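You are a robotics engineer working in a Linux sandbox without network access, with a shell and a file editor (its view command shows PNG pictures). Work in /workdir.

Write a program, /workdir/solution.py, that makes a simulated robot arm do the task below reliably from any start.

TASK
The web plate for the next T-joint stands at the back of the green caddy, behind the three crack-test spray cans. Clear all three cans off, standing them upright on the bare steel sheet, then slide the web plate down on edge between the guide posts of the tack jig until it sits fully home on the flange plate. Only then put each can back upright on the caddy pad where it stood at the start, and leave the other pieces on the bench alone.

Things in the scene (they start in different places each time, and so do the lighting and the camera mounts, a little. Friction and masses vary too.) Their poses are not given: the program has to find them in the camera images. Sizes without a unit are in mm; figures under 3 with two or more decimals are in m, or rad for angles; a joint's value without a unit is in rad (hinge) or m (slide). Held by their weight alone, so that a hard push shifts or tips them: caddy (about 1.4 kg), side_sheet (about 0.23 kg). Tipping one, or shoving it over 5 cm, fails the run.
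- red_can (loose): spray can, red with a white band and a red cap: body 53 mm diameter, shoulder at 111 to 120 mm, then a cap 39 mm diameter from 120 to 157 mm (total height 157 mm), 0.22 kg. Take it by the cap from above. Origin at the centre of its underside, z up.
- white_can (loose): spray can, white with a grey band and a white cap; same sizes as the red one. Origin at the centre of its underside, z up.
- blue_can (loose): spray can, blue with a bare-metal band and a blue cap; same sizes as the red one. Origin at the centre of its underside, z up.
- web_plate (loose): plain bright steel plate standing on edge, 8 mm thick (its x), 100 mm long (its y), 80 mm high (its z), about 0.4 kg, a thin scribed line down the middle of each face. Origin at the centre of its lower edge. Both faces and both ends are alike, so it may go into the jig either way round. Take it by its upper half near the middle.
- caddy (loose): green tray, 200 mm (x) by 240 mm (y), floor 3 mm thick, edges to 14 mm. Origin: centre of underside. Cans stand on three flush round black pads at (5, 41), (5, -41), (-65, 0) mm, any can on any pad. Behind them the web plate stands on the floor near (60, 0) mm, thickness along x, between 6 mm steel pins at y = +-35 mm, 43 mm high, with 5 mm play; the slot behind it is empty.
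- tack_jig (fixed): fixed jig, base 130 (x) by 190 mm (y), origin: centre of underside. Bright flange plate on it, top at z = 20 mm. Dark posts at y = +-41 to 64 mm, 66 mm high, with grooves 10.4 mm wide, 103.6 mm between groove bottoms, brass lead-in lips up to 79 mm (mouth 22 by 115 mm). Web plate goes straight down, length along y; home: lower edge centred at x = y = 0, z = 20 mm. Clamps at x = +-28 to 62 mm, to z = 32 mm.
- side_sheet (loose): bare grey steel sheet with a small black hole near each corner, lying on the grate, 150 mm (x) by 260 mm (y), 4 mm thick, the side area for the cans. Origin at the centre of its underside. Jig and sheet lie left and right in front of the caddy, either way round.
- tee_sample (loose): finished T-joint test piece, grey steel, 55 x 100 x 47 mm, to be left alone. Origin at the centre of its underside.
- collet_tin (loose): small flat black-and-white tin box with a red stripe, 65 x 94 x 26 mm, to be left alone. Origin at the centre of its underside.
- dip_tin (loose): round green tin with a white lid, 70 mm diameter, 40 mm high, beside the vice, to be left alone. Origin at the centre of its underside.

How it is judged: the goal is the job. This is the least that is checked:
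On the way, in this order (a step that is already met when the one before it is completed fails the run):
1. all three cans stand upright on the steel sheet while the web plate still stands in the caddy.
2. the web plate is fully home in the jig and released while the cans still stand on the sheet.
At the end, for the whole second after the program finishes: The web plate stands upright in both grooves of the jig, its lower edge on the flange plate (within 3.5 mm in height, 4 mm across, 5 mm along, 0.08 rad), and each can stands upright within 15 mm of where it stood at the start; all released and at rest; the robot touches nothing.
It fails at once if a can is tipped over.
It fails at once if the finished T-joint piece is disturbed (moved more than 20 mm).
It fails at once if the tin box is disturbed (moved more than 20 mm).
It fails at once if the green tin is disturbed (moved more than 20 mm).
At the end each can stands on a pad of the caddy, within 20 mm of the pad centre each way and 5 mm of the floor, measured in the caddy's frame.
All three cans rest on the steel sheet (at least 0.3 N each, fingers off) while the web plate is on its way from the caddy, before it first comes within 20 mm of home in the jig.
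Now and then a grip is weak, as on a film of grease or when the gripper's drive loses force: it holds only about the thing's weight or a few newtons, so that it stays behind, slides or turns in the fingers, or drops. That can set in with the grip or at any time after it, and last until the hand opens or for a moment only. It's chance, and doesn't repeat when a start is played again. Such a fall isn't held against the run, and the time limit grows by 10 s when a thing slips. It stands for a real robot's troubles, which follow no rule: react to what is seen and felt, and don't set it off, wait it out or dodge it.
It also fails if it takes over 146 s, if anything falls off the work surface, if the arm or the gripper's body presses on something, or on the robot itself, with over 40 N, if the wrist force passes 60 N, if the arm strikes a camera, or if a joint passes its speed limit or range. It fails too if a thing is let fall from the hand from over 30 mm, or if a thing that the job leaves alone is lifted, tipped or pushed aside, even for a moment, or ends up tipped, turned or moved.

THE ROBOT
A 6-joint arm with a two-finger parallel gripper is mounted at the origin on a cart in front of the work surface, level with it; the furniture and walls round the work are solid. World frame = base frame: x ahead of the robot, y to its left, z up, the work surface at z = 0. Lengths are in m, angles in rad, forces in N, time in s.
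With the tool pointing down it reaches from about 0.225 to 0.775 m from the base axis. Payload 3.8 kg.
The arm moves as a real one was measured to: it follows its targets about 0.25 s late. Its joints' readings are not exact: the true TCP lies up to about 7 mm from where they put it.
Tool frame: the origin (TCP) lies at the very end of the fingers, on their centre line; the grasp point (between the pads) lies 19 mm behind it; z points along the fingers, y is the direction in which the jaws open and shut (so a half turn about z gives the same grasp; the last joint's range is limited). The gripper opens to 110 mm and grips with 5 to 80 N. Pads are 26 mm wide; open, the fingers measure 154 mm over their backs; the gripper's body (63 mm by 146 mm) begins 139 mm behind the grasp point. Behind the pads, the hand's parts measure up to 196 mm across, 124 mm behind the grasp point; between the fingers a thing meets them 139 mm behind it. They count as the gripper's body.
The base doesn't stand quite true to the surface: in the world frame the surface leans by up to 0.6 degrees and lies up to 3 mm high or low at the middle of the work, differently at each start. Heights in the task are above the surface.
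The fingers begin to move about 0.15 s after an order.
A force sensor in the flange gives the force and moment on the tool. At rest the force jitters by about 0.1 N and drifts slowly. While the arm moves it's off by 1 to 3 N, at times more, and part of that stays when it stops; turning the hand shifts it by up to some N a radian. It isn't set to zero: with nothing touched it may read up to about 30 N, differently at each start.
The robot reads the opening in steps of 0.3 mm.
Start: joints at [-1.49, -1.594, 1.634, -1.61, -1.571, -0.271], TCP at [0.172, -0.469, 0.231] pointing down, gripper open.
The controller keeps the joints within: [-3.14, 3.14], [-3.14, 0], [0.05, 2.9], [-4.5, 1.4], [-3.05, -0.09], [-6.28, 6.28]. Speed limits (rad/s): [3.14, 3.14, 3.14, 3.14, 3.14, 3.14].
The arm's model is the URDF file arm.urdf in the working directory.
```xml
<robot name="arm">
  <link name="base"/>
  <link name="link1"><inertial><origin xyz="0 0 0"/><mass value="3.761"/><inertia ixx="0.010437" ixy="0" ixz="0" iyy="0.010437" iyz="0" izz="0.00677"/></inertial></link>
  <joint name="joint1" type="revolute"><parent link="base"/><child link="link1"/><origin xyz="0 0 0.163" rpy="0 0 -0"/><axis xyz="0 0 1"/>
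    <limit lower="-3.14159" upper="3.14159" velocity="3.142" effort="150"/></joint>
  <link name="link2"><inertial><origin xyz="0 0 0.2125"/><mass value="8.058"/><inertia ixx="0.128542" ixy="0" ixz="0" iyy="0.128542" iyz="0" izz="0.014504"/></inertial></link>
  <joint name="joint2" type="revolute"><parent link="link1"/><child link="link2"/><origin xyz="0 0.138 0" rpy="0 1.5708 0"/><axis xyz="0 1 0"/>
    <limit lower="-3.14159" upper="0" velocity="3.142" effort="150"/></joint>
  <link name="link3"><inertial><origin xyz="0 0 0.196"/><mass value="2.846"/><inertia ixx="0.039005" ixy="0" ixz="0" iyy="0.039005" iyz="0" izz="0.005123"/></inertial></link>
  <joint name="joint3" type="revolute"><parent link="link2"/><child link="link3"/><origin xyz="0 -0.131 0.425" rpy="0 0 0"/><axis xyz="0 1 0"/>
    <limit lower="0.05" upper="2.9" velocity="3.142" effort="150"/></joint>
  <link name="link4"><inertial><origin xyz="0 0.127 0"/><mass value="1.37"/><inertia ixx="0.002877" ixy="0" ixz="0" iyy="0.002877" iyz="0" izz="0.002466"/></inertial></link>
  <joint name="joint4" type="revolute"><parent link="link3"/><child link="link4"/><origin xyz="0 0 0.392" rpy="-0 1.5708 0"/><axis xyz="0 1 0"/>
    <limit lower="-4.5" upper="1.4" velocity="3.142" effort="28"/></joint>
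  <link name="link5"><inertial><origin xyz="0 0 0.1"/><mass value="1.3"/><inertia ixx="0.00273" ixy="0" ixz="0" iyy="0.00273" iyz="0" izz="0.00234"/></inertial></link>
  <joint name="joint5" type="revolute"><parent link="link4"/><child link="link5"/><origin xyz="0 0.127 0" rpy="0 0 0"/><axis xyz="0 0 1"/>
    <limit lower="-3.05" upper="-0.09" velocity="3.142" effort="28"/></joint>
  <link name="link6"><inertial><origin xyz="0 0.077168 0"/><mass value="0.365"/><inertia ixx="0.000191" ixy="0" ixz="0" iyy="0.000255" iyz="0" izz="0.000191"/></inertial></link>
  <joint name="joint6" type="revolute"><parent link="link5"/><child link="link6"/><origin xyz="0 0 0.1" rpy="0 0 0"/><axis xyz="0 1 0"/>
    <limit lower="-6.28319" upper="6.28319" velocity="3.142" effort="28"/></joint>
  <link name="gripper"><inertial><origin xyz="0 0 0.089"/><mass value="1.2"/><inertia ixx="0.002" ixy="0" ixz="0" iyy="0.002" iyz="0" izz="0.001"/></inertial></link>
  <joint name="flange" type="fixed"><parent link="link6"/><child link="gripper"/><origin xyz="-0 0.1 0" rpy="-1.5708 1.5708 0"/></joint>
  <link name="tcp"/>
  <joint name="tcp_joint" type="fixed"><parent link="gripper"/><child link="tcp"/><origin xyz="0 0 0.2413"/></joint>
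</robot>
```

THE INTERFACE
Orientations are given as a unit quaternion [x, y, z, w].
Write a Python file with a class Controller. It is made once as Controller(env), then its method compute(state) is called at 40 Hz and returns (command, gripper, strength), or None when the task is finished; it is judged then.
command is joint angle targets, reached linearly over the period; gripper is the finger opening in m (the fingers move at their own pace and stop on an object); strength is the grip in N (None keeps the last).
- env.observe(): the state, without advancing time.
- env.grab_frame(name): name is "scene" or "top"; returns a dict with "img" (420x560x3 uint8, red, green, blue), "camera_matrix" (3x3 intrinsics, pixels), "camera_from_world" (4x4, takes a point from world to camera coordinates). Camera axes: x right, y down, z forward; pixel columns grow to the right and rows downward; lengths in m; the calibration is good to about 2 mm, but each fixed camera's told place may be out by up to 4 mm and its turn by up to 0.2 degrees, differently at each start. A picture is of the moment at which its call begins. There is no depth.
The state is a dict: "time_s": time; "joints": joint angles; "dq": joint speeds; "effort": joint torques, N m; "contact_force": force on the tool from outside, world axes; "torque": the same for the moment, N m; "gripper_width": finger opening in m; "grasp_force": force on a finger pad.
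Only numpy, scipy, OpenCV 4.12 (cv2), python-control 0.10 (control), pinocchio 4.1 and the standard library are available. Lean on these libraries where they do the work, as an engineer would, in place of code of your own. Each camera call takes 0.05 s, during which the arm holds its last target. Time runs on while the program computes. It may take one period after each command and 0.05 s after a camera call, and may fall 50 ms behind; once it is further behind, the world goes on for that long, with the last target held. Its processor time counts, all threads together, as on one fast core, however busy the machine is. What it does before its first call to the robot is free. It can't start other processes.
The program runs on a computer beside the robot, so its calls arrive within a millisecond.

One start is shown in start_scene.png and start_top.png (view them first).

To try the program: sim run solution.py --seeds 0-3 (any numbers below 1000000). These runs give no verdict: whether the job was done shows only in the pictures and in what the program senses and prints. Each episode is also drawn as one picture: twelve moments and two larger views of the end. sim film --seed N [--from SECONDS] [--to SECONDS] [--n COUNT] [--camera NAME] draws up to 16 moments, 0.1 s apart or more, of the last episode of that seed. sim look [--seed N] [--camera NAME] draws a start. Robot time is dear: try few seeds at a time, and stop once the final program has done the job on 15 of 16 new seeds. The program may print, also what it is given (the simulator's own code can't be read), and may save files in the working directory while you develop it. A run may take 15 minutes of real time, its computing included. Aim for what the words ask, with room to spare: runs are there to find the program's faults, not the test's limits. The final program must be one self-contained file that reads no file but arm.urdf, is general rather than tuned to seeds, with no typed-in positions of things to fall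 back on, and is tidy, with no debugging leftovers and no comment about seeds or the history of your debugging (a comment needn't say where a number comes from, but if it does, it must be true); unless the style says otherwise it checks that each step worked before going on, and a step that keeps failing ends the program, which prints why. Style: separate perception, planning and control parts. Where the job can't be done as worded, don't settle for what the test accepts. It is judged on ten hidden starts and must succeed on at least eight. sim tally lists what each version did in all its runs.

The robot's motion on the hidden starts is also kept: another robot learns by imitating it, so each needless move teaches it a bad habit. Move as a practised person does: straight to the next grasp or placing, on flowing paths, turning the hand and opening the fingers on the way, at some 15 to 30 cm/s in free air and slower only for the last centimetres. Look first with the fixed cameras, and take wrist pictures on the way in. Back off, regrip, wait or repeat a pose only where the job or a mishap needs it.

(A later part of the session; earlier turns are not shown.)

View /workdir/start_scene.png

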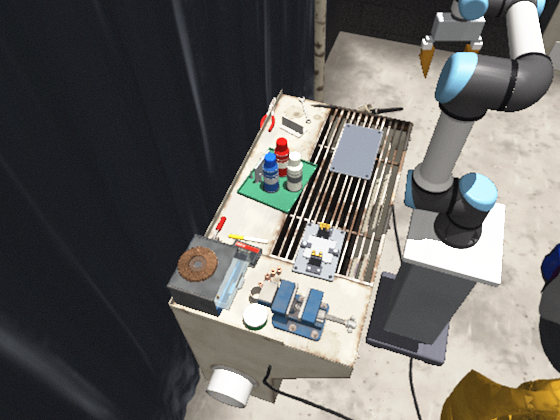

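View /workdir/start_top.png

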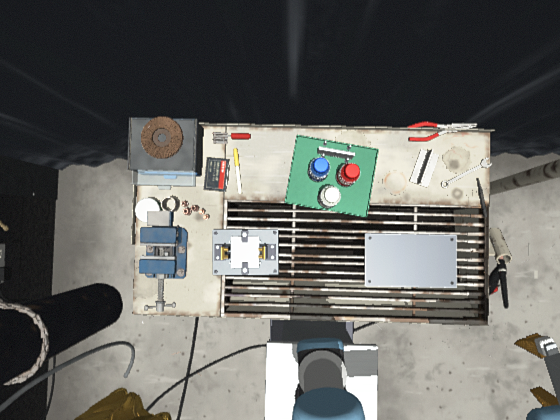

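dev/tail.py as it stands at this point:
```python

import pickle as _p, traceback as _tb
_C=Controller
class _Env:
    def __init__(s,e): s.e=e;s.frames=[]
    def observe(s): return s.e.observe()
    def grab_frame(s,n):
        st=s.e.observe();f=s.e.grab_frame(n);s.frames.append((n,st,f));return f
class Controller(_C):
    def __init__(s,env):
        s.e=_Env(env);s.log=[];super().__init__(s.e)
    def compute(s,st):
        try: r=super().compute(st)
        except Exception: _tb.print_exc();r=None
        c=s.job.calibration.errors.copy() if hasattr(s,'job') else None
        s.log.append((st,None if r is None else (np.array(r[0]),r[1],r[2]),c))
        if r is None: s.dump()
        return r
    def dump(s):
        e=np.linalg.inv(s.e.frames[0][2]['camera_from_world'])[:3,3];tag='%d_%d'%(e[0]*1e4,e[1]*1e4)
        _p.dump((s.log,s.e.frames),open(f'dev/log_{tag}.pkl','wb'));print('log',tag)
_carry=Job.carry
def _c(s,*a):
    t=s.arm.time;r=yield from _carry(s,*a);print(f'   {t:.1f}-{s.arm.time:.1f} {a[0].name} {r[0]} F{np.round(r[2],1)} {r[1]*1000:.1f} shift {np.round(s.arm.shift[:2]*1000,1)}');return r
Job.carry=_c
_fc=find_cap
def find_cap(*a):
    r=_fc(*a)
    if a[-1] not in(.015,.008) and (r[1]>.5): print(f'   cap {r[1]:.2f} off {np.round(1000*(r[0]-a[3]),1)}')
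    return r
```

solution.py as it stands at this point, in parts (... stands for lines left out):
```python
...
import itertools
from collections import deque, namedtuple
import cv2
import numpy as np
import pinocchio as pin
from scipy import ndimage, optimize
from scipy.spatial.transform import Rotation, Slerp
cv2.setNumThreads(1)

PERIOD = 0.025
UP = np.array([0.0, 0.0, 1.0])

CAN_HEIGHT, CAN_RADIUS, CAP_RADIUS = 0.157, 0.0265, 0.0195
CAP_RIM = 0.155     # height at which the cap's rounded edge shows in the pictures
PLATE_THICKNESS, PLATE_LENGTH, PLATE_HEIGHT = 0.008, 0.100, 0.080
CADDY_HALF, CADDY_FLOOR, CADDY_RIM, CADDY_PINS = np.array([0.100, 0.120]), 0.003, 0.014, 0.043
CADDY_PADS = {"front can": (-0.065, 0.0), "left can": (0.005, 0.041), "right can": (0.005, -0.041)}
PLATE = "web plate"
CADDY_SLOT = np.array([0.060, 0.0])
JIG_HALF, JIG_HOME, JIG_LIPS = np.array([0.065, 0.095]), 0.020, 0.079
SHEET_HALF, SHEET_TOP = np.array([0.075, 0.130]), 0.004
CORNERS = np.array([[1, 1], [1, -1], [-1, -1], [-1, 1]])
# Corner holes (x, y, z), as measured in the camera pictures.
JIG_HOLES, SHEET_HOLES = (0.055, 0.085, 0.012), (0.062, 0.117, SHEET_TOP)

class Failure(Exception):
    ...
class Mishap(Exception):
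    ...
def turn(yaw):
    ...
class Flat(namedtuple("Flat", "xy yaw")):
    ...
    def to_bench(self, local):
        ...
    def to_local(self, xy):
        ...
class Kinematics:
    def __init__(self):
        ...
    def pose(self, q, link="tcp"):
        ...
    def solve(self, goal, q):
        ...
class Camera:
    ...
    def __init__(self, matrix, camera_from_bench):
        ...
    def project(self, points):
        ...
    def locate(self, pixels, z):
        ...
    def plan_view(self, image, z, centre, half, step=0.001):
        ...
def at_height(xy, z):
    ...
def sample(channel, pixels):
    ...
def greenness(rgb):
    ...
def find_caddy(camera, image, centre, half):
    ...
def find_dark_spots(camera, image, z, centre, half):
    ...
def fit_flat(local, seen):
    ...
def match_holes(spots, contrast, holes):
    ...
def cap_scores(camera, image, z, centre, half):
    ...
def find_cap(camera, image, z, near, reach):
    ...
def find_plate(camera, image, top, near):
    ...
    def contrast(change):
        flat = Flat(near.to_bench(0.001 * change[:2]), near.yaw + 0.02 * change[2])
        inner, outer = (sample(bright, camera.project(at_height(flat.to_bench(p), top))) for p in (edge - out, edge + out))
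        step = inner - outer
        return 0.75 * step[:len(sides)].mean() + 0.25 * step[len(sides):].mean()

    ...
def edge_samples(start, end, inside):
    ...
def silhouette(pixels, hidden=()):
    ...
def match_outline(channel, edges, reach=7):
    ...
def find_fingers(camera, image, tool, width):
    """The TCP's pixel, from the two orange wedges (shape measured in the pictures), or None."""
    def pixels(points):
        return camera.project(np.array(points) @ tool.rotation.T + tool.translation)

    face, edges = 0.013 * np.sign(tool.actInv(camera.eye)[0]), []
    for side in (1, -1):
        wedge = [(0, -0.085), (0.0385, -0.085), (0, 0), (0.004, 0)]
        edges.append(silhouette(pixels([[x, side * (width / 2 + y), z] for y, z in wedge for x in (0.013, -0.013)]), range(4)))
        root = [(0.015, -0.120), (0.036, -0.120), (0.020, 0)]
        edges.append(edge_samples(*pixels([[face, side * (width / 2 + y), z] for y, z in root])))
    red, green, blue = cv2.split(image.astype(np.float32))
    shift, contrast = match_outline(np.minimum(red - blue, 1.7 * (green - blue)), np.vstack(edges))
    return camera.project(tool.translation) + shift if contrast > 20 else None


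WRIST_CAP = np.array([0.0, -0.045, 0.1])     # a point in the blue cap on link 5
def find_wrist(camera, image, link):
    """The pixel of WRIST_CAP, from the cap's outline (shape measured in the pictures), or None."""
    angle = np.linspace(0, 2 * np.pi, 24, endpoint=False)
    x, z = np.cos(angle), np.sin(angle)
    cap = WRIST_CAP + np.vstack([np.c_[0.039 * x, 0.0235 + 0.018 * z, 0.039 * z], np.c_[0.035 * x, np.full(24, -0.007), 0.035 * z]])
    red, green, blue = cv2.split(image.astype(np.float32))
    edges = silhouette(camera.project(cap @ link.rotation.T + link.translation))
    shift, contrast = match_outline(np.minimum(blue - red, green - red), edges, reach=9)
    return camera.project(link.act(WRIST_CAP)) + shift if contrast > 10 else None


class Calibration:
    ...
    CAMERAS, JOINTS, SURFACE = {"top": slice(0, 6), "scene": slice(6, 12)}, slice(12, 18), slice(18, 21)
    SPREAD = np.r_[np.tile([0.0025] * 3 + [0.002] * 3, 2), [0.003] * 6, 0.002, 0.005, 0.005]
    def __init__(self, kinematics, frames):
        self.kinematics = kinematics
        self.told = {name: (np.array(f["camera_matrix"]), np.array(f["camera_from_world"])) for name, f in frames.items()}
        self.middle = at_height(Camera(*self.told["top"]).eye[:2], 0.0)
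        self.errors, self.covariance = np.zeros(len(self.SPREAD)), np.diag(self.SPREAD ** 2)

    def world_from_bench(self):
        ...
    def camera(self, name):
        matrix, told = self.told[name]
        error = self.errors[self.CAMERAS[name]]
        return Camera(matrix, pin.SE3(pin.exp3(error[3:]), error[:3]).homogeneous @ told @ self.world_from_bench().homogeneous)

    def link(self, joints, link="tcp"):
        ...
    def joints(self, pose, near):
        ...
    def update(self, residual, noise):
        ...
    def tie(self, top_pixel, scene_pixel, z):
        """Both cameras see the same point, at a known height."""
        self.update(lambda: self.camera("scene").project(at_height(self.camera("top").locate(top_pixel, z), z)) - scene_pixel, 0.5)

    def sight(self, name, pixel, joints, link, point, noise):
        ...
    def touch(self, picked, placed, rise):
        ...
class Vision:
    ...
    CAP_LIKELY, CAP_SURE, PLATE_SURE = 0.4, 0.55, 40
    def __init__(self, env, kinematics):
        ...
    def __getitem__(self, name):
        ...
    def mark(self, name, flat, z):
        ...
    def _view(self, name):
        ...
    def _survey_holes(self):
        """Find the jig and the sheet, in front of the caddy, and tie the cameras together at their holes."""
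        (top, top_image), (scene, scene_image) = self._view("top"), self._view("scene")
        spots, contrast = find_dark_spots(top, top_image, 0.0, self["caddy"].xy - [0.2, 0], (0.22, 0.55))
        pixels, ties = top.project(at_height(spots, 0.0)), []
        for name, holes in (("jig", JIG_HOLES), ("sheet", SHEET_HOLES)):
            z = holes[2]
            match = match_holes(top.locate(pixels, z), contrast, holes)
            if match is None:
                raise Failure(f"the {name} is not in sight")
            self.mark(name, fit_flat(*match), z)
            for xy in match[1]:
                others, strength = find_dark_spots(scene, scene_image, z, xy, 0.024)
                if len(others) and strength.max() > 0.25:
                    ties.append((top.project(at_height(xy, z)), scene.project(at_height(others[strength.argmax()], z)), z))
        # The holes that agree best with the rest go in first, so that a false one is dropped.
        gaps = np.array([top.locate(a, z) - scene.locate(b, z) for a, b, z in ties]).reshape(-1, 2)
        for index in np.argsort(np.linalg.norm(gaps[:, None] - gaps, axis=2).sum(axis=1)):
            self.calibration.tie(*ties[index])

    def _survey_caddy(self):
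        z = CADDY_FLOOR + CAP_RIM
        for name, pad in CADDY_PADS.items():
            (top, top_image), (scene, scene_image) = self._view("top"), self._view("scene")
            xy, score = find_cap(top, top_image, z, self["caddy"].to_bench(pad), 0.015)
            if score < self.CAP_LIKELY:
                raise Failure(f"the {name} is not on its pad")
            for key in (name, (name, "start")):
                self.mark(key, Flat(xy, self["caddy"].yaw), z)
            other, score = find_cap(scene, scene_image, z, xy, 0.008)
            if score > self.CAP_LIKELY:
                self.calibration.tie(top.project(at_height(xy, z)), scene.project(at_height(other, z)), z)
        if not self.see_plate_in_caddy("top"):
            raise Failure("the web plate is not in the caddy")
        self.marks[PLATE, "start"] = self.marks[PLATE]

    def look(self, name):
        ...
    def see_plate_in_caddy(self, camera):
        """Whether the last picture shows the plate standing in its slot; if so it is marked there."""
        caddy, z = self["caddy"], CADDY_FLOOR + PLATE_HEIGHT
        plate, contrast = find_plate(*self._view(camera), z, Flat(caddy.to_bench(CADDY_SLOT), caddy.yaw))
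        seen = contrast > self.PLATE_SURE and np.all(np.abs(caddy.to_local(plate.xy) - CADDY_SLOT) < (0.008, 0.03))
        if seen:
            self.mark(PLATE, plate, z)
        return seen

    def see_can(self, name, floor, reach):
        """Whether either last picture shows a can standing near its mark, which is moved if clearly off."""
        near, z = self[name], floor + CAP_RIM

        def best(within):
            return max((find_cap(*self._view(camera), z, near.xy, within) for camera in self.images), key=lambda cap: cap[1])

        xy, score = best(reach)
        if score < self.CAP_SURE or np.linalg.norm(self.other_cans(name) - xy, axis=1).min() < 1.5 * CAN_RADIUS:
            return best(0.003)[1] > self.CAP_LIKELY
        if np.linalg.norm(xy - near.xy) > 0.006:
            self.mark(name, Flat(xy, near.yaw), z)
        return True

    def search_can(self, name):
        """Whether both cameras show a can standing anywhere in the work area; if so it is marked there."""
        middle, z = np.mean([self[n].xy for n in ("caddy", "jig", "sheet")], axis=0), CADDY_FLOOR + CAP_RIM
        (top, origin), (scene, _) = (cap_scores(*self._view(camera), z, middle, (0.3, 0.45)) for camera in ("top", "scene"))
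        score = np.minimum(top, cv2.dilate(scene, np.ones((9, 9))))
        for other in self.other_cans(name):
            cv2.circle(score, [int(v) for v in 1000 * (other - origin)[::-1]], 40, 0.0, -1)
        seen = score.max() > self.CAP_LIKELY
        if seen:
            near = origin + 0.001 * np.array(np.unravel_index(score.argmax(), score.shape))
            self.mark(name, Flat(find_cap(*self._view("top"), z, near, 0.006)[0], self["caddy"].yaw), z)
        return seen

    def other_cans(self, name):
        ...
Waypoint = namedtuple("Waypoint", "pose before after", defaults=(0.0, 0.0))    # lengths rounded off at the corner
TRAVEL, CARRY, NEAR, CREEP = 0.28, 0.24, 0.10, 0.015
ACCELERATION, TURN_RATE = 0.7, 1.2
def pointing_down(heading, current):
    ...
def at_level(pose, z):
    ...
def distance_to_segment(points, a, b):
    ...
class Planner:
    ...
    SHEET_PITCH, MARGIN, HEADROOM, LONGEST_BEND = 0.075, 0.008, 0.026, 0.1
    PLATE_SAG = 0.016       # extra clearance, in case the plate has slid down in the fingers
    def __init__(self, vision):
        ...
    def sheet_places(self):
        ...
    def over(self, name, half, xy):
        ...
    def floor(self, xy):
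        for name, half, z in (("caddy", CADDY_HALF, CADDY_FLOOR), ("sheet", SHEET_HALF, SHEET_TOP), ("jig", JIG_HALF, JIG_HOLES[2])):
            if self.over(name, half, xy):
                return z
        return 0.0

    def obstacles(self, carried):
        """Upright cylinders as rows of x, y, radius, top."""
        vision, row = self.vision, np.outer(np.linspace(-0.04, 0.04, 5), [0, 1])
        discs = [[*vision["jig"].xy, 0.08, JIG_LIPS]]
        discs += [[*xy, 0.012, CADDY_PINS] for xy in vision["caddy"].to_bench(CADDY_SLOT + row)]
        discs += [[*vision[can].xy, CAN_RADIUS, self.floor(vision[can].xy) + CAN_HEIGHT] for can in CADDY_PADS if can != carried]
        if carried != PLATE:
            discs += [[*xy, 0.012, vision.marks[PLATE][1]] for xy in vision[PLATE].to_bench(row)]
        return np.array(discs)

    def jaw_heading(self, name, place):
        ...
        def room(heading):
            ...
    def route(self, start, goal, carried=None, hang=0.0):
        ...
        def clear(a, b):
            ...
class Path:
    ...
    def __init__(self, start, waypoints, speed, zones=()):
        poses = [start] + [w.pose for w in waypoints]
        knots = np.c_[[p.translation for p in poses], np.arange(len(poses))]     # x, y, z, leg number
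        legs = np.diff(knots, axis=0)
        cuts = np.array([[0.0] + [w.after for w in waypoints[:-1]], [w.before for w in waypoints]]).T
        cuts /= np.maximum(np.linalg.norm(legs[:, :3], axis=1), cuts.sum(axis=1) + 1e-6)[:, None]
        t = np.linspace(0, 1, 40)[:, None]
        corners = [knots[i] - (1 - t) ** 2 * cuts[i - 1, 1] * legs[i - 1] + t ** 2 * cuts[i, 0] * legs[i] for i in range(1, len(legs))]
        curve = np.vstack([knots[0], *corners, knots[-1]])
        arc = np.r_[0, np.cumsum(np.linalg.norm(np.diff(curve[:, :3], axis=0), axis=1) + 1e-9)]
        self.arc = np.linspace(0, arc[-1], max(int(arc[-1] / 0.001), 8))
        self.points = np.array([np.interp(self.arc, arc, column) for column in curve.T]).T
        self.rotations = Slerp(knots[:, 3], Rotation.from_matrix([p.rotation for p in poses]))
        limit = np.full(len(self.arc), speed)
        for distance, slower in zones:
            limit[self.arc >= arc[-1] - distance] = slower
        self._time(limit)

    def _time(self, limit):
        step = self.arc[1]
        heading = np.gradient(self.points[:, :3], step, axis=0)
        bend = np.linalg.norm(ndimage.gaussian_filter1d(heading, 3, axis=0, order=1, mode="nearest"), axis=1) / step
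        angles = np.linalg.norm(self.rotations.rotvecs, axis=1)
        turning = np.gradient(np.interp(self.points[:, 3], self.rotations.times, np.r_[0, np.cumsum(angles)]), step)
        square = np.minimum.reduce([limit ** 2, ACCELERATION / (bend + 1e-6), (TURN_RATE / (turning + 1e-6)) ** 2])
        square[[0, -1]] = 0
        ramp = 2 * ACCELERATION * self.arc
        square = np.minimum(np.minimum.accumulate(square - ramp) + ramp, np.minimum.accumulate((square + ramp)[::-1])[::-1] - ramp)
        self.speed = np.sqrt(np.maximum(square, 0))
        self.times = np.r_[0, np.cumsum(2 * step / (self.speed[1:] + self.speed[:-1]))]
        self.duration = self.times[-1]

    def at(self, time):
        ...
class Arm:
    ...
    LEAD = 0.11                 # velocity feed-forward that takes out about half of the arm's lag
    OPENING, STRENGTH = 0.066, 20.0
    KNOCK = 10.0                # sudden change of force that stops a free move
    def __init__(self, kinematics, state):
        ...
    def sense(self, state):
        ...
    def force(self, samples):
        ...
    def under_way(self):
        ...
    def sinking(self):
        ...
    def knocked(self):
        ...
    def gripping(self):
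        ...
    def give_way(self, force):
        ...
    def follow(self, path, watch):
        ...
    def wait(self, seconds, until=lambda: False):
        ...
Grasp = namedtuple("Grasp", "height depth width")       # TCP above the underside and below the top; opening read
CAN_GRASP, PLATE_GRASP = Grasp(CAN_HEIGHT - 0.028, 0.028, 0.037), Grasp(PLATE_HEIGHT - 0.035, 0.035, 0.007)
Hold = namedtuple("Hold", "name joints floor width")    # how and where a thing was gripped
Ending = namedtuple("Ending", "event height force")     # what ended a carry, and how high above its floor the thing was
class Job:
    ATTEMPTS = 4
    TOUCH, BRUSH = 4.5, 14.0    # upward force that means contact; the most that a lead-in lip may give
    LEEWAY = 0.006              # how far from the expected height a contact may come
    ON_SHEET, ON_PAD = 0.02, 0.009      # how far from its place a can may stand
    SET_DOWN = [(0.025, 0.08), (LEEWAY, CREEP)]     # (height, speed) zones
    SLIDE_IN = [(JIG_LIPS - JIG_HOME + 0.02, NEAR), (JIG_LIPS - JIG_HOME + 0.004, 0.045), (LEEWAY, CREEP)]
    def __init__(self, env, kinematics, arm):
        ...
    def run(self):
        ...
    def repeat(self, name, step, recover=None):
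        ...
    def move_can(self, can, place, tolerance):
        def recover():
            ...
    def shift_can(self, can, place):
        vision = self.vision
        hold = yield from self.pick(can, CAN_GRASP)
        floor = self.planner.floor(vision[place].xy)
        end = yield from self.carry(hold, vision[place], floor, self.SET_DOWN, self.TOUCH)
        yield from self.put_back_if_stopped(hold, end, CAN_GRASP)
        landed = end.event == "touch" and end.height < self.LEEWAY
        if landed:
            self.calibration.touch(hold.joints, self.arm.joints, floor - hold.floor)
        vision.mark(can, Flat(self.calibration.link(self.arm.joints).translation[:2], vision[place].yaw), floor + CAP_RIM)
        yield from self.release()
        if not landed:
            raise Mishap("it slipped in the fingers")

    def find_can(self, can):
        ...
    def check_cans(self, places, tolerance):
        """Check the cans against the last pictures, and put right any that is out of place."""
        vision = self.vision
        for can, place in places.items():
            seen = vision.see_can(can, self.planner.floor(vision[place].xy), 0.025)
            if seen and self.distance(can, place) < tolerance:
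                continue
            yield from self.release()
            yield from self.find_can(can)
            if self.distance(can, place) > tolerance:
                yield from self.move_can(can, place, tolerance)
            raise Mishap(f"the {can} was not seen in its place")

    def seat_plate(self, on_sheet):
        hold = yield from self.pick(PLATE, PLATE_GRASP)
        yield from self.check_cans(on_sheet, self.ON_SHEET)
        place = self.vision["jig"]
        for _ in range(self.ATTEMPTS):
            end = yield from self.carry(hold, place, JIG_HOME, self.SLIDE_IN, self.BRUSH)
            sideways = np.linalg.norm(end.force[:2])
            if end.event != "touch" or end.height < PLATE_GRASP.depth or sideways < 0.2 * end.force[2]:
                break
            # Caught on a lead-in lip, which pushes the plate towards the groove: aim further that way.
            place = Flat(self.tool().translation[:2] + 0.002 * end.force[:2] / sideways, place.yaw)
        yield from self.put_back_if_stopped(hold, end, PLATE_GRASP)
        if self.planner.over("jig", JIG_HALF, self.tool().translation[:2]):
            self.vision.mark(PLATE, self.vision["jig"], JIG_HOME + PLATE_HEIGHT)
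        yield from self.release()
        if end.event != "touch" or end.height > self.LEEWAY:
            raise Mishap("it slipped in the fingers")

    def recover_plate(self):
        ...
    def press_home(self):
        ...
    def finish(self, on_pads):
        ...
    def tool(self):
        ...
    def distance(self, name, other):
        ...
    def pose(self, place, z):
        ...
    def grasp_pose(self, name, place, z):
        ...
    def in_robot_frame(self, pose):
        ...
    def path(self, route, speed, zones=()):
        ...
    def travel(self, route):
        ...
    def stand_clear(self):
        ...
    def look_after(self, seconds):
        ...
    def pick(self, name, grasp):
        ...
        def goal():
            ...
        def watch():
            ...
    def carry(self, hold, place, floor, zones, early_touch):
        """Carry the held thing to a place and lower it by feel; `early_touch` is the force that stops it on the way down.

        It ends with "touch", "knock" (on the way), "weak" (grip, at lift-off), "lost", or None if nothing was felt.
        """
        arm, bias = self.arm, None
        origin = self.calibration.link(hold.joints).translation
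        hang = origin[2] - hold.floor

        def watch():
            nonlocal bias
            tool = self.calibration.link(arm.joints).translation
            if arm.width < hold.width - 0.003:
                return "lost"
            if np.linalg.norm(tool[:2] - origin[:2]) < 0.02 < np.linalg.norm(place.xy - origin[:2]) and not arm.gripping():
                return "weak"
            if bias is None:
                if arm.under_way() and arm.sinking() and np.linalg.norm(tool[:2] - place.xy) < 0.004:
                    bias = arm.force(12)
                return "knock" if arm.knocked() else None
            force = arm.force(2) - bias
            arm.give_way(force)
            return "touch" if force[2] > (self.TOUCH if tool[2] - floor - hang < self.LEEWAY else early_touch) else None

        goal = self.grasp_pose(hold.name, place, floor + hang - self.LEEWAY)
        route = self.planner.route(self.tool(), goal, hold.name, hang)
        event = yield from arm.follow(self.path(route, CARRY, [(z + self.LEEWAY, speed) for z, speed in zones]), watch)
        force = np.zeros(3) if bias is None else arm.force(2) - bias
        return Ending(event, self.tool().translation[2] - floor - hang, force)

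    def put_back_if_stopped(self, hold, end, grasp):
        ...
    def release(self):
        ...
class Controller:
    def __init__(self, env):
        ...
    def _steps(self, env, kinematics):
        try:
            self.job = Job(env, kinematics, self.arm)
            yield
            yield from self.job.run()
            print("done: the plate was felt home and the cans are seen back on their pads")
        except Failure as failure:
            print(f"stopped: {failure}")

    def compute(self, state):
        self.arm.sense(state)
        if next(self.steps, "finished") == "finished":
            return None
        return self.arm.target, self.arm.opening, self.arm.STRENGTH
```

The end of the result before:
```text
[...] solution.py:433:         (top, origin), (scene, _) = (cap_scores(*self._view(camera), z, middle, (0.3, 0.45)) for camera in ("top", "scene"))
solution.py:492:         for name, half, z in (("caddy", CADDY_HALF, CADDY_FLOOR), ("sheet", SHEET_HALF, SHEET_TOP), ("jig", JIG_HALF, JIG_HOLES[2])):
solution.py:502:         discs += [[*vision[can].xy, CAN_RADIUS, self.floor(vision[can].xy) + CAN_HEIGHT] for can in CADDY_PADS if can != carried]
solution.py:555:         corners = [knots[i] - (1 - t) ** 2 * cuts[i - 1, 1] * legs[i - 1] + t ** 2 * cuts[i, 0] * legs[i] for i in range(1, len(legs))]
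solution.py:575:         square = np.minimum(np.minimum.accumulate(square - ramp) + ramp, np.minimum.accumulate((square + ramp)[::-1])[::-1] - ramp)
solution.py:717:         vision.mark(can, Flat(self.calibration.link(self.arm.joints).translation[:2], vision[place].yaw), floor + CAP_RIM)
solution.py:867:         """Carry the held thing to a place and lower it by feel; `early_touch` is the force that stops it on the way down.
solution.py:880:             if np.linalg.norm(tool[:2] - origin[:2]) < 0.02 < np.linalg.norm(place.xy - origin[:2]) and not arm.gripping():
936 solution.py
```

```bash
cd /workdir; python - <<'E'
s=open('solution.py').read()
def r(a,b):
    global s
    assert s.count(a)==1,(s.count(a),a);s=s.replace(a,b)
r('''        self.marks[PLATE, "start"] = self.marks[PLATE]\n''','')
r('''PLATE = "web plate"
CADDY_SLOT''','CADDY_SLOT');r('PLATE_THICKNESS, PLATE_LENGTH, PLATE_HEIGHT = 0.008','PLATE = "web plate"\nPLATE_THICKNESS, PLATE_LENGTH, PLATE_HEIGHT = 0.008')
r('''        inner, outer = (sample(bright, camera.project(at_height(flat.to_bench(p), top))) for p in (edge - out, edge + out))
''','''        inner, outer = sample(bright, camera.project(at_height(flat.to_bench([edge - out, edge + out]), top)))
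''')
r('''    for side in (1, -1):
        wedge = [(0, -0.085), (0.0385, -0.085), (0, 0), (0.004, 0)]
        edges.append(silhouette(pixels([[x, side * (width / 2 + y), z] for y, z in wedge for x in (0.013, -0.013)]), range(4)))
        root = [(0.015, -0.120), (0.036, -0.120), (0.020, 0)]
''','''    wedge = [(0, -0.085), (0.0385, -0.085), (0, 0), (0.004, 0)]     # (out from the pad, along the tool)
    root = [(0.015, -0.120), (0.036, -0.120), (0.020, 0)]           # the upper edge, and a point below it
    for side in (1, -1):
        corners = [[x, side * (width / 2 + y), z] for y, z in wedge for x in (0.013, -0.013)]
        edges.append(silhouette(pixels(corners), hidden=range(4)))
''')
r('''    cap = WRIST_CAP + np.vstack([np.c_[0.039 * x, 0.0235 + 0.018 * z, 0.039 * z], np.c_[0.035 * x, np.full(24, -0.007), 0.035 * z]])
''','''    skirt, lid = np.c_[0.039 * x, 0.0235 + 0.018 * z, 0.039 * z], np.c_[0.035 * x, np.full(24, -0.007), 0.035 * z]
    cap = WRIST_CAP + np.vstack([skirt, lid])
''')
r('''        self.told = {name: (np.array(f["camera_matrix"]), np.array(f["camera_from_world"])) for name, f in frames.items()}
''','''        self.told = {name: (np.array(frame["camera_matrix"]), np.array(frame["camera_from_world"]))
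                     for name, frame in frames.items()}
''')
r('''        return Camera(matrix, pin.SE3(pin.exp3(error[3:]), error[:3]).homogeneous @ told @ self.world_from_bench().homogeneous)
''','''        correction = pin.SE3(pin.exp3(error[3:]), error[:3])
        return Camera(matrix, correction.homogeneous @ told @ self.world_from_bench().homogeneous)
''')
r('''        self.update(lambda: self.camera("scene").project(at_height(self.camera("top").locate(top_pixel, z), z)) - scene_pixel, 0.5)
''','''        def residual():
            return self.camera("scene").project(at_height(self.camera("top").locate(top_pixel, z), z)) - scene_pixel
        self.update(residual, 0.5)
''')
r('''                    ties.append((top.project(at_height(xy, z)), scene.project(at_height(others[strength.argmax()], z)), z))
''','''                    other = others[strength.argmax()]
                    ties.append((top.project(at_height(xy, z)), scene.project(at_height(other, z)), z))
''')
a=s.index("    def see_can(");b=s.index("    def search_can(")
s=s[:a]+'''    def _best_cap(self, near, z, reach):
        return max((find_cap(*self._view(camera), z, near, reach) for camera in self.images), key=lambda cap: cap[1])

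    def see_can(self, name, floor, reach):
        """Whether either last picture surely shows a can standing near its mark, which is moved if clearly off."""
        near, z = self[name], floor + CAP_RIM
        xy, score = self._best_cap(near.xy, z, reach)
        seen = score > self.CAP_SURE and np.linalg.norm(self.other_cans(name) - xy, axis=1).min() > 1.5 * CAN_RADIUS
        if seen and np.linalg.norm(xy - near.xy) > 0.006:
            self.mark(name, Flat(xy, near.yaw), z)
        return seen

    def confirm_can(self, name, floor):
        """The same for a can that was felt to stand at its mark: there a fainter cap will do."""
        return (self.see_can(name, floor, 0.025)
                or self._best_cap(self[name].xy, floor + CAP_RIM, 0.003)[1] > self.CAP_LIKELY)

'''+s[b:]
r("seen = vision.see_can(can, self.planner.floor(vision[place].xy), 0.025)","seen = vision.confirm_can(can, self.planner.floor(vision[place].xy))")
r('''        (top, origin), (scene, _) = (cap_scores(*self._view(camera), z, middle, (0.3, 0.45)) for camera in ("top", "scene"))
''','''        top, origin = cap_scores(*self._view("top"), z, middle, (0.3, 0.45))
        scene, _ = cap_scores(*self._view("scene"), z, middle, (0.3, 0.45))
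''')
r('''        for name, half, z in (("caddy", CADDY_HALF, CADDY_FLOOR), ("sheet", SHEET_HALF, SHEET_TOP), ("jig", JIG_HALF, JIG_HOLES[2])):
            if self.over(name, half, xy):
                return z
        return 0.0
''','''        floors = ("caddy", CADDY_HALF, CADDY_FLOOR), ("sheet", SHEET_HALF, SHEET_TOP), ("jig", JIG_HALF, JIG_HOLES[2])
        return next((z for name, half, z in floors if self.over(name, half, xy)), 0.0)
''')
r('''        discs += [[*vision[can].xy, CAN_RADIUS, self.floor(vision[can].xy) + CAN_HEIGHT] for can in CADDY_PADS if can != carried]
''','''        discs += [[*xy, CAN_RADIUS, self.floor(xy) + CAN_HEIGHT] for xy in vision.other_cans(carried)]
''')
r('''t ** 2 * cuts[i, 0] * legs[i] for i in range(1, len(legs))]''','''t ** 2 * cuts[i, 0] * legs[i]
                   for i in range(1, len(legs))]''')
r('''        square = np.minimum(np.minimum.accumulate(square - ramp) + ramp, np.minimum.accumulate((square + ramp)[::-1])[::-1] - ramp)
        self.speed = np.sqrt(np.maximum(square, 0))
''','''        speeding_up = np.minimum.accumulate(square - ramp) + ramp
        slowing_down = np.minimum.accumulate((square + ramp)[::-1])[::-1] - ramp
        self.speed = np.sqrt(np.minimum(speeding_up, slowing_down).clip(0))
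''')
r('''        landed = end.event == "touch" and end.height < self.LEEWAY
        if landed:
''','''        if end.event == "touch" and end.height < self.LEEWAY:
''')
r('''        vision.mark(can, Flat(self.calibration.link(self.arm.joints).translation[:2], vision[place].yaw), floor + CAP_RIM)
        yield from self.release()
        if not landed:
            raise Mishap("it slipped in the fingers")
''','''        here = self.calibration.link(self.arm.joints).translation[:2]
        vision.mark(can, Flat(here, vision[place].yaw), floor + CAP_RIM)
        yield from self.release()
        if end.event != "touch":
            raise Mishap("it left the fingers" if end.event == "lost" else "it was not felt to land")
''')
r('''            raise Mishap("it slipped in the fingers")''','''            raise Mishap("it left the fingers" if end.event == "lost" else "it was not felt at its home height")''')
r('''        """Carry the held thing to a place and lower it by feel; `early_touch` is the force that stops it on the way down.

''','''        """Carry the held thing to a place and lower it by feel.

        `early_touch` is the upward force that stops it while it is still above the floor.
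''')
r('''            if np.linalg.norm(tool[:2] - origin[:2]) < 0.02 < np.linalg.norm(place.xy - origin[:2]) and not arm.gripping():
''','''            lifting_off = np.linalg.norm(tool[:2] - origin[:2]) < 0.02 < np.linalg.norm(place.xy - origin[:2])
            if lifting_off and not arm.gripping():
''')
r('''            self.job = Job(env, kinematics, self.arm)
            yield
            yield from self.job.run()''','''            job = Job(env, kinematics, self.arm)
            yield
            yield from job.run()''')
r('''        return self.arm.target, self.arm.opening, self.arm.STRENGTH''','''        return self.arm.target, self.arm.opening, Arm.STRENGTH''')
r('''    def _time(self, limit):
''','''    def _time(self, limit):
        """The fastest timing within the speed limits, the turn rate and the acceleration along and across."""
''')
open('solution.py','w').write(s)
t=open('dev/tail.py').read().replace("c=s.job.calibration.errors.copy() if hasattr(s,'job') else None","c=None");open('dev/tail.py','w').write(t)
E
awk 'length>120' solution.py; sed -n '/^class Job/,$p' solution.py | head -120; sim run solution.py --seeds 100-107
```

```text
class Job:
    ATTEMPTS = 4
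    TOUCH, BRUSH = 4.5, 14.0    # upward force that means contact; the most that a lead-in lip may give
    LEEWAY = 0.006              # how far from the expected height a contact may come
    ON_SHEET, ON_PAD = 0.02, 0.009      # how far from its place a can may stand
    SET_DOWN = [(0.025, 0.08), (LEEWAY, CREEP)]     # (height, speed) zones
    SLIDE_IN = [(JIG_LIPS - JIG_HOME + 0.02, NEAR), (JIG_LIPS - JIG_HOME + 0.004, 0.045), (LEEWAY, CREEP)]

    def __init__(self, env, kinematics, arm):
        self.kinematics, self.arm = kinematics, arm
        self.vision = Vision(env, kinematics)
        self.calibration, self.planner = self.vision.calibration, Planner(self.vision)
        self.lookout, self.hand_seen = self.tool(), False

    def run(self):
        on_sheet = self.planner.sheet_places()
        on_pads = {can: (can, "start") for can in reversed(on_sheet)}
        for can, place in on_sheet.items():
            yield from self.move_can(can, place, self.ON_SHEET)
        yield from self.repeat(PLATE, lambda: self.seat_plate(on_sheet), self.recover_plate)
        for can, place in on_pads.items():
            yield from self.move_can(can, place, self.ON_PAD)
        yield from self.repeat("cans", lambda: self.finish(on_pads))

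    # Steps: each checks its own result and raises Mishap if it is to be tried again.

    def repeat(self, name, step, recover=None):
        """Try a step until it works; `recover` takes stock after a mishap and may find the step done after all."""
        for _ in range(self.ATTEMPTS):
            try:
                return (yield from step())
            except Mishap as mishap:
                print(f"{self.arm.time:.1f} s, {name}: {mishap}")
                if recover and (yield from recover()):
                    return None
        raise Failure(f"{name}: no success in {self.ATTEMPTS} attempts")

    def move_can(self, can, place, tolerance):
        def recover():
            yield from self.find_can(can)
            return self.distance(can, place) < tolerance
        yield from self.repeat(can, lambda: self.shift_can(can, place), recover)

    def shift_can(self, can, place):
        vision = self.vision
        hold = yield from self.pick(can, CAN_GRASP)
        floor = self.planner.floor(vision[place].xy)
        end = yield from self.carry(hold, vision[place], floor, self.SET_DOWN, self.TOUCH)
        yield from self.put_back_if_stopped(hold, end, CAN_GRASP)
        if end.event == "touch" and end.height < self.LEEWAY:
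            self.calibration.touch(hold.joints, self.arm.joints, floor - hold.floor)
        here = self.calibration.link(self.arm.joints).translation[:2]
        vision.mark(can, Flat(here, vision[place].yaw), floor + CAP_RIM)
        yield from self.release()
        if end.event != "touch":
            raise Mishap("it left the fingers" if end.event == "lost" else "it was not felt to land")

    def find_can(self, can):
        vision = self.vision
        yield from self.look_after(0.6)
        if not vision.see_can(can, self.planner.floor(vision[can].xy), 0.06):
            yield from self.stand_clear()
            if not vision.search_can(can):
                raise Failure(f"the {can} is not to be seen standing anywhere")

    def check_cans(self, places, tolerance):
        """Check the cans against the last pictures, and put right any that is out of place."""
        vision = self.vision
        for can, place in places.items():
            seen = vision.confirm_can(can, self.planner.floor(vision[place].xy))
            if seen and self.distance(can, place) < tolerance:
                continue
            yield from self.release()
            yield from self.find_can(can)
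            if self.distance(can, place) > tolerance:
                yield from self.move_can(can, place, tolerance)
            raise Mishap(f"the {can} was not seen in its place")

    def seat_plate(self, on_sheet):
        hold = yield from self.pick(PLATE, PLATE_GRASP)
        yield from self.check_cans(on_sheet, self.ON_SHEET)
        place = self.vision["jig"]
        for _ in range(self.ATTEMPTS):
            end = yield from self.carry(hold, place, JIG_HOME, self.SLIDE_IN, self.BRUSH)
            sideways = np.linalg.norm(end.force[:2])
            if end.event != "touch" or end.height < PLATE_GRASP.depth or sideways < 0.2 * end.force[2]:
                break
            # Caught on a lead-in lip, which pushes the plate towards the groove: aim further that way.
            place = Flat(self.tool().translation[:2] + 0.002 * end.force[:2] / sideways, place.yaw)
        yield from self.put_back_if_stopped(hold, end, PLATE_GRASP)
        if self.planner.over("jig", JIG_HALF, self.tool().translation[:2]):
            self.vision.mark(PLATE, self.vision["jig"], JIG_HOME + PLATE_HEIGHT)
        yield from self.release()
        if end.event != "touch" or end.height > self.LEEWAY:
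            raise Mishap("it left the fingers" if end.event == "lost" else "it was not felt at its home height")

    def recover_plate(self):
        vision = self.vision
        yield from self.arm.wait(0.4)
        if self.planner.over("jig", JIG_HALF, vision[PLATE].xy) and (yield from self.press_home()):
            return True
        vision.look("scene")
        if not vision.see_plate_in_caddy("scene"):
            yield from self.stand_clear()
            if not vision.see_plate_in_caddy("top"):
                raise Failure("the web plate stands neither in the jig nor in the caddy")
        return False

    def press_home(self):
        """Press on the plate's upper edge with shut fingers; true if the edge is there, at its home height."""
        arm, top = self.arm, JIG_HOME + PLATE_HEIGHT
        above = self.pose(self.vision["jig"], top + PLATE_GRASP.depth + 0.005)
        yield from self.travel(self.planner.route(self.tool(), above))
        arm.opening = 0.0
        yield from arm.wait(1.0, lambda: arm.width < 0.002)
        bias = arm.force(4)
        path = self.path([Waypoint(at_level(above, top - self.LEEWAY))], CREEP)
        touched = yield from arm.follow(path, lambda: arm.force(2)[2] - bias[2] > self.TOUCH)
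        height = self.tool().translation[2] - top
        if touched and height > self.LEEWAY:
seed 100: ran (43.4 s)
  peaks (forces smoothed over 0.04 s; joint_speed as a share of its limit): {'wrist_N': 19.69, 'joint_speed': 0.28}
  printed:
    done: the plate was felt home and the cans are seen back on their pads
seed 101: ran (44.55 s, 0.05 s of it while the program computed)
  peaks (forces smoothed over 0.04 s; joint_speed as a share of its limit): {'wrist_N': 18.38, 'joint_speed': 0.25}
  printed:
    done: the plate was felt home and the cans are seen back on their pads
seed 102: ran (43.51 s, 0.06 s of it while the program computed)
  peaks (forces smoothed over 0.04 s; joint_speed as a share of its limit): {'wrist_N': 18.24, 'joint_speed': 0.27}
  printed:
    done: the plate was felt home and the cans are seen back on their pads
seed 103: ran (43.08 s, 0.15 s of it while the program computed)
  peaks (forces smoothed over 0.04 s; joint_speed as a share of its limit): {'wrist_N': 17.97, 'joint_speed': 0.28}
  printed:
    done: the plate was felt home and the cans are seen back on their pads
seed 104: ran (43.38 s)
  peaks (forces smoothed over 0.04 s; joint_speed as a share of its limit): {'wrist_N': 18.9, 'joint_speed': 0.3}
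  printed:
    done: the plate was felt home and the cans are seen back on their pads
seed 105: ran (45.56 s, 0.06 s of it while the program computed)
  peaks (forces smoothed over 0.04 s; joint_speed as a share of its limit): {'wrist_N': 15.87, 'joint_speed': 0.26}
  printed:
    done: the plate was felt home and the cans are seen back on their pads
seed 106: ran (42.53 s, 0.13 s of it while the program computed)
  peaks (forces smoothed over 0.04 s; joint_speed as a share of its limit): {'wrist_N': 18.98, 'joint_speed': 0.28}
  printed:
    done: the plate was felt home and the cans are seen back on their pads
seed 107: ran (42.08 s, 0.05 s of it while the program computed)
  peaks (forces smoothed over 0.04 s; joint_speed as a share of its limit): {'wrist_N': 19.81, 'joint_speed': 0.27}
  printed:
    done: the plate was felt home and the cans are seen back on their pads
seed 100 drawn, picture: /workdir/pics/film_43_100.png
seed 101 drawn, picture: /workdir/pics/film_43_101.png
seed 102 drawn, picture: /workdir/pics/film_43_102.png
seed 103 drawn, picture: /workdir/pics/film_43_103.png
seed 104 drawn, picture: /workdir/pics/film_43_104.png
seed 105 drawn, picture: /workdir/pics/film_43_105.png
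seed 106 drawn, picture: /workdir/pics/film_43_106.png
seed 107 drawn, picture: /workdir/pics/film_43_107.png
8 run
```

```bash
cd /workdir; sim run solution.py --seeds 108-115 | grep -v drawn; sim tally solution.py; python - <<'E'
import cv2,glob,numpy as np
ims=[]
for s in range(100,116):
    a=cv2.imread(sorted(glob.glob(f'pics/film_*_{s}.png'))[-1]);b=cv2.resize(a[775:1005,800:1030],(460,460),interpolation=cv2.INTER_CUBIC)
    b=np.clip(b*1.5,0,255).astype('u1');cv2.putText(b,str(s),(4,24),0,.8,(0,255,255),2);ims.append(b)
cv2.imwrite('dev/a.png',np.vstack([np.hstack(ims[i:i+4]) for i in range(0,16,4)]))
E
```

View /workdir/dev/a.png

```text
seed 108: ran (44.03 s, 0.12 s of it while the program computed)
  peaks (forces smoothed over 0.04 s; joint_speed as a share of its limit): {'wrist_N': 20.87, 'joint_speed': 0.26}
  printed:
    done: the plate was felt home and the cans are seen back on their pads
seed 109: ran (45.83 s)
  peaks (forces smoothed over 0.04 s; joint_speed as a share of its limit): {'wrist_N': 18.36, 'joint_speed': 0.27}
  printed:
    done: the plate was felt home and the cans are seen back on their pads
seed 110: ran (43.81 s, 0.06 s of it while the program computed)
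  peaks (forces smoothed over 0.04 s; joint_speed as a share of its limit): {'wrist_N': 17.11, 'joint_speed': 0.25}
  printed:
    done: the plate was felt home and the cans are seen back on their pads
seed 111: ran (44.68 s)
  peaks (forces smoothed over 0.04 s; joint_speed as a share of its limit): {'wrist_N': 24.88, 'joint_speed': 0.25}
  printed:
    done: the plate was felt home and the cans are seen back on their pads
seed 112: ran (41.6 s, 0.07 s of it while the program computed)
  peaks (forces smoothed over 0.04 s; joint_speed as a share of its limit): {'wrist_N': 21.45, 'joint_speed': 0.29}
  printed:
    done: the plate was felt home and the cans are seen back on their pads
seed 113: ran (45.18 s)
  peaks (forces smoothed over 0.04 s; joint_speed as a share of its limit): {'wrist_N': 18.73, 'joint_speed': 0.25}
  printed:
    done: the plate was felt home and the cans are seen back on their pads
seed 114: ran (42.5 s, 0.07 s of it while the program computed)
  peaks (forces smoothed over 0.04 s; joint_speed as a share of its limit): {'wrist_N': 20.51, 'joint_speed': 0.26}
  printed:
    done: the plate was felt home and the cans are seen back on their pads
seed 115: ran (44.6 s)
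  peaks (forces smoothed over 0.04 s; joint_speed as a share of its limit): {'wrist_N': 17.66, 'joint_speed': 0.27}
  printed:
    done: the plate was felt home and the cans are seen back on their pads
8 run
versions 1-1: 12 runs
version 2, dev/ex.py: 1 runs, on seeds 0; peak wrist force 1 N, highest fall 0 mm, largest shift of a thing to be left alone 0 mm
version 3, dev/run.py: 1 runs, on seeds 0; peak wrist force 27 N, highest fall 0 mm, largest shift of a thing to be left alone 1 mm
version 4, dev/run.py: 6 runs, on seeds 1-6; peak wrist force 21 N, highest fall 0 mm, largest shift of a thing to be left alone 3 mm
version 5, dev/run.py: 8 runs, on seeds 7-14; peak wrist force 21 N, highest fall 28 mm, largest shift of a thing to be left alone 302 mm
version 6, dev/run.py: 1 runs, on seeds 15; peak wrist force 27 N, highest fall 0 mm, largest shift of a thing to be left alone 3 mm
version 7, dev/run.py: 1 runs, on seeds 16; peak wrist force 4 N, highest fall 32 mm, largest shift of a thing to be left alone 240 mm
version 8, dev/run.py: 1 runs, on seeds 17; peak wrist force 38 N, highest fall 0 mm, largest shift of a thing to be left alone 1 mm
version 9, dev/run.py: 1 runs, on seeds 16; peak wrist force 16 N, highest fall 30 mm, largest shift of a thing to be left alone 331 mm
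version 10, dev/run.py: 1 runs, on seeds 7; peak wrist force 3 N, highest fall 30 mm, largest shift of a thing to be left alone 215 mm
version 11, dev/run.py: 1 runs, on seeds 16; peak wrist force 16 N, highest fall 24 mm, largest shift of a thing to be left alone 331 mm
version 12, dev/run.py: 1 runs, on seeds 18; peak wrist force 40 N, highest fall 0 mm, largest shift of a thing to be left alone 2 mm
version 13, solution.py as it stands: 16 runs, on seeds 100-115; peak wrist force 25 N, highest fall 0 mm, largest shift of a thing to be left alone 3 mm
```

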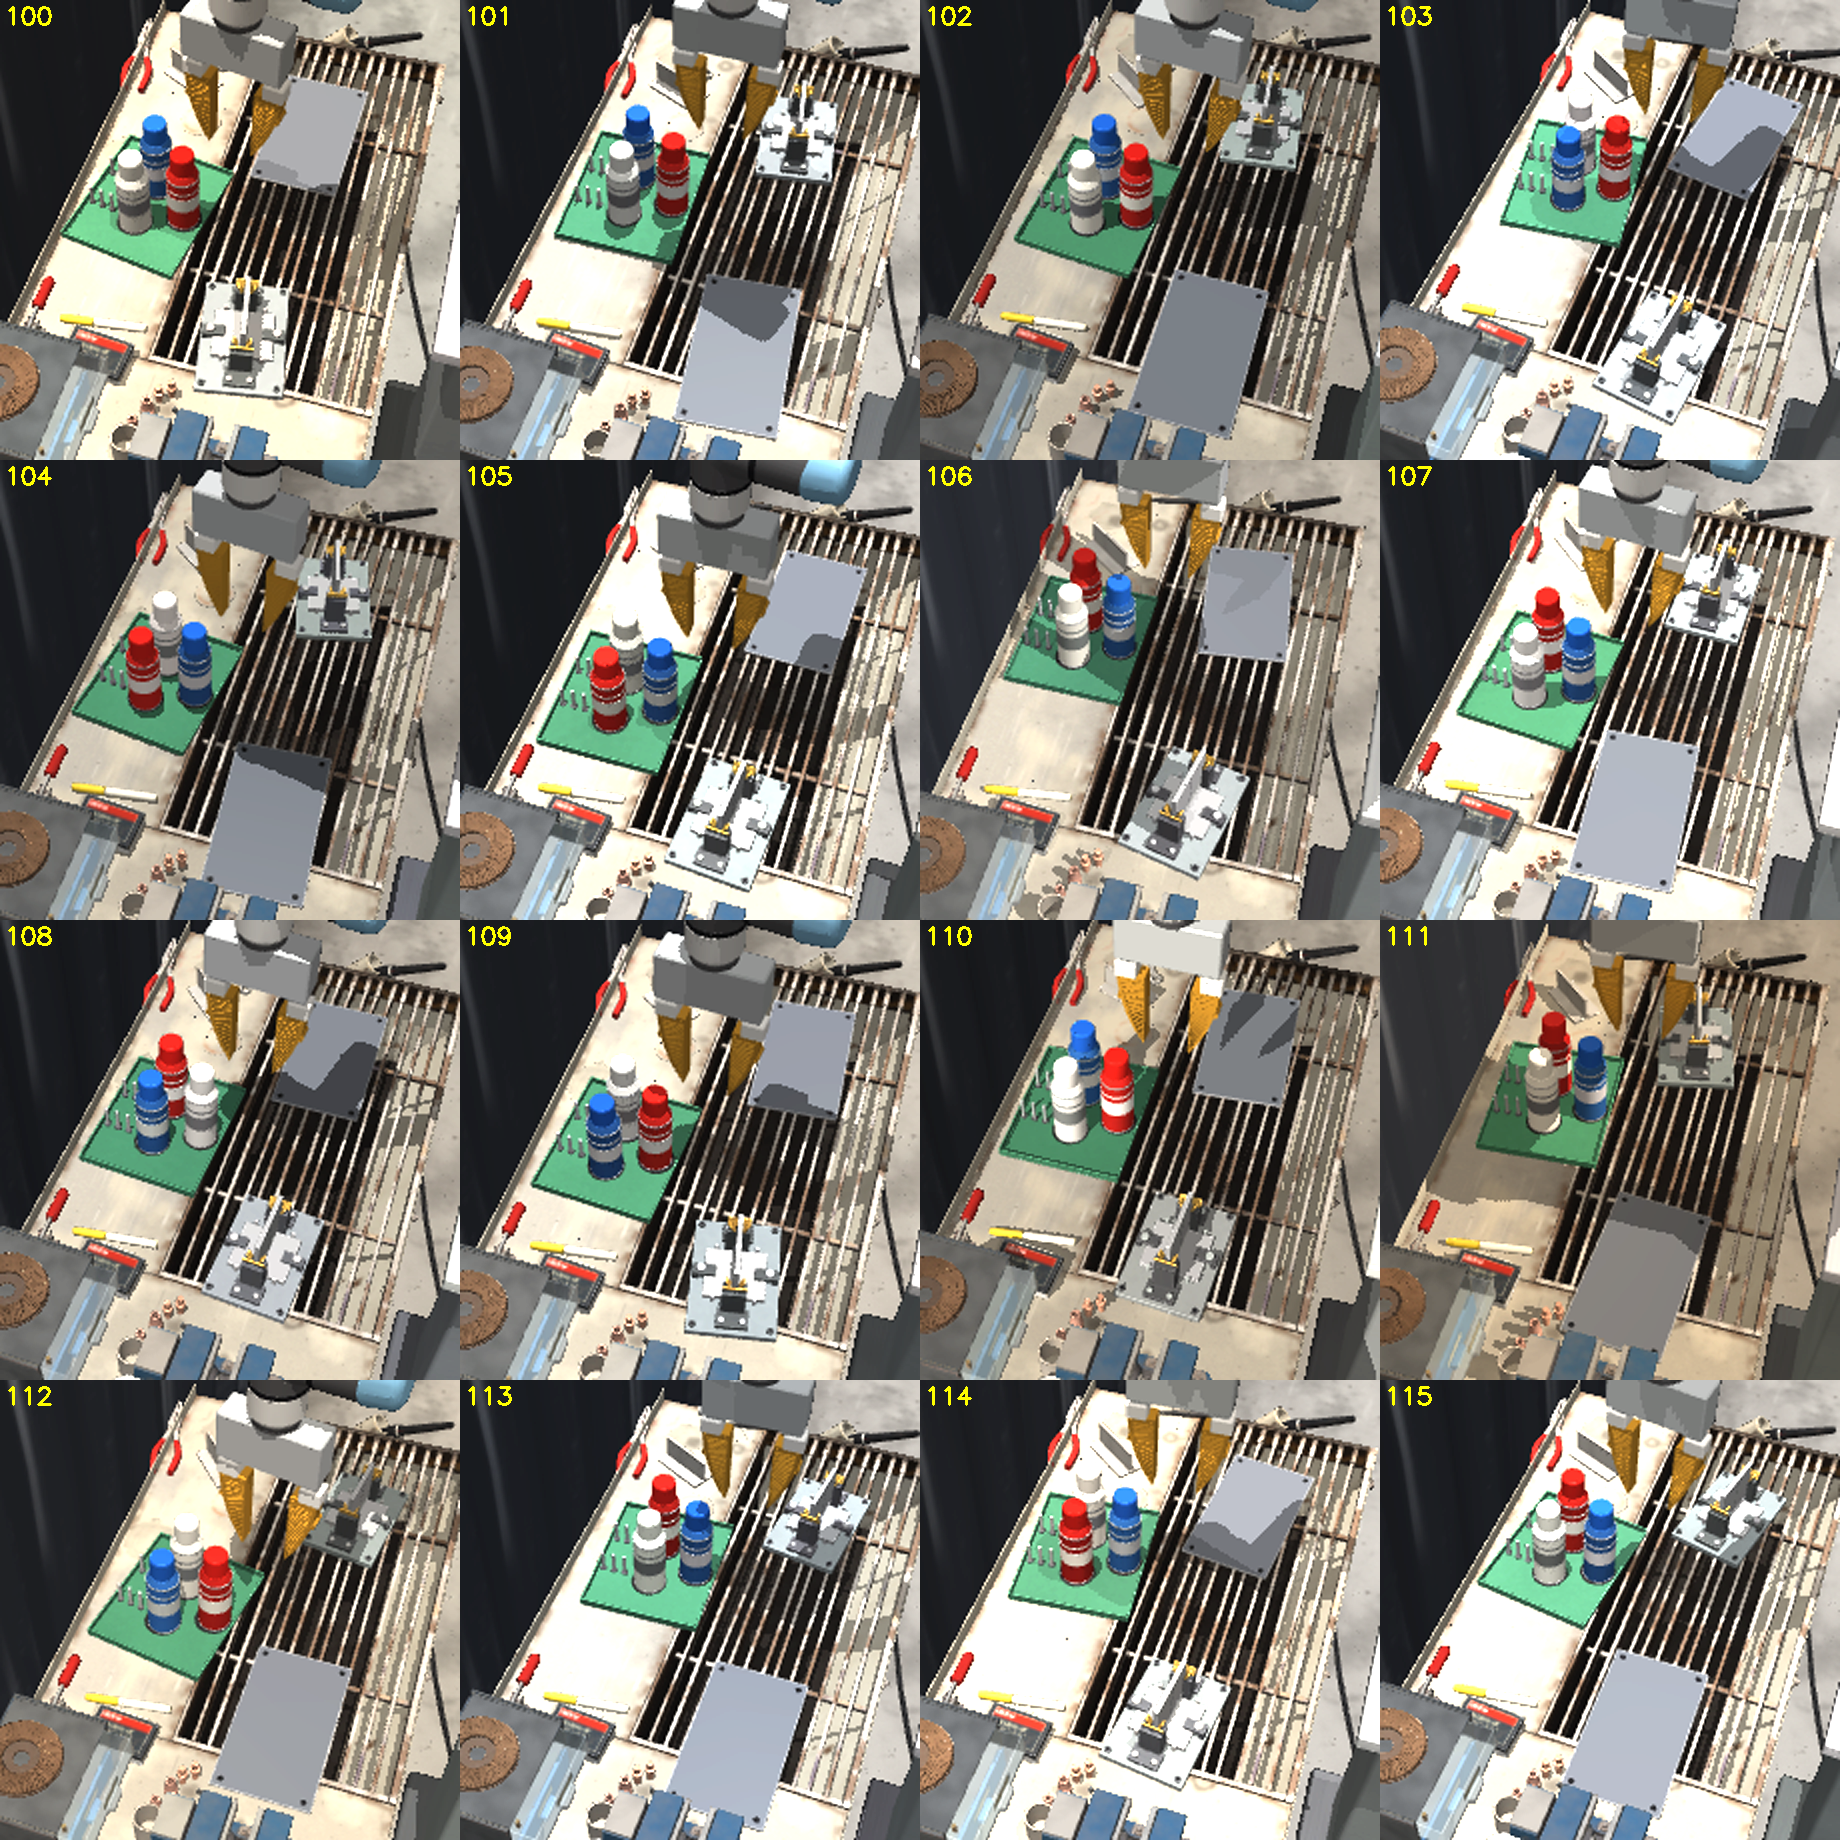

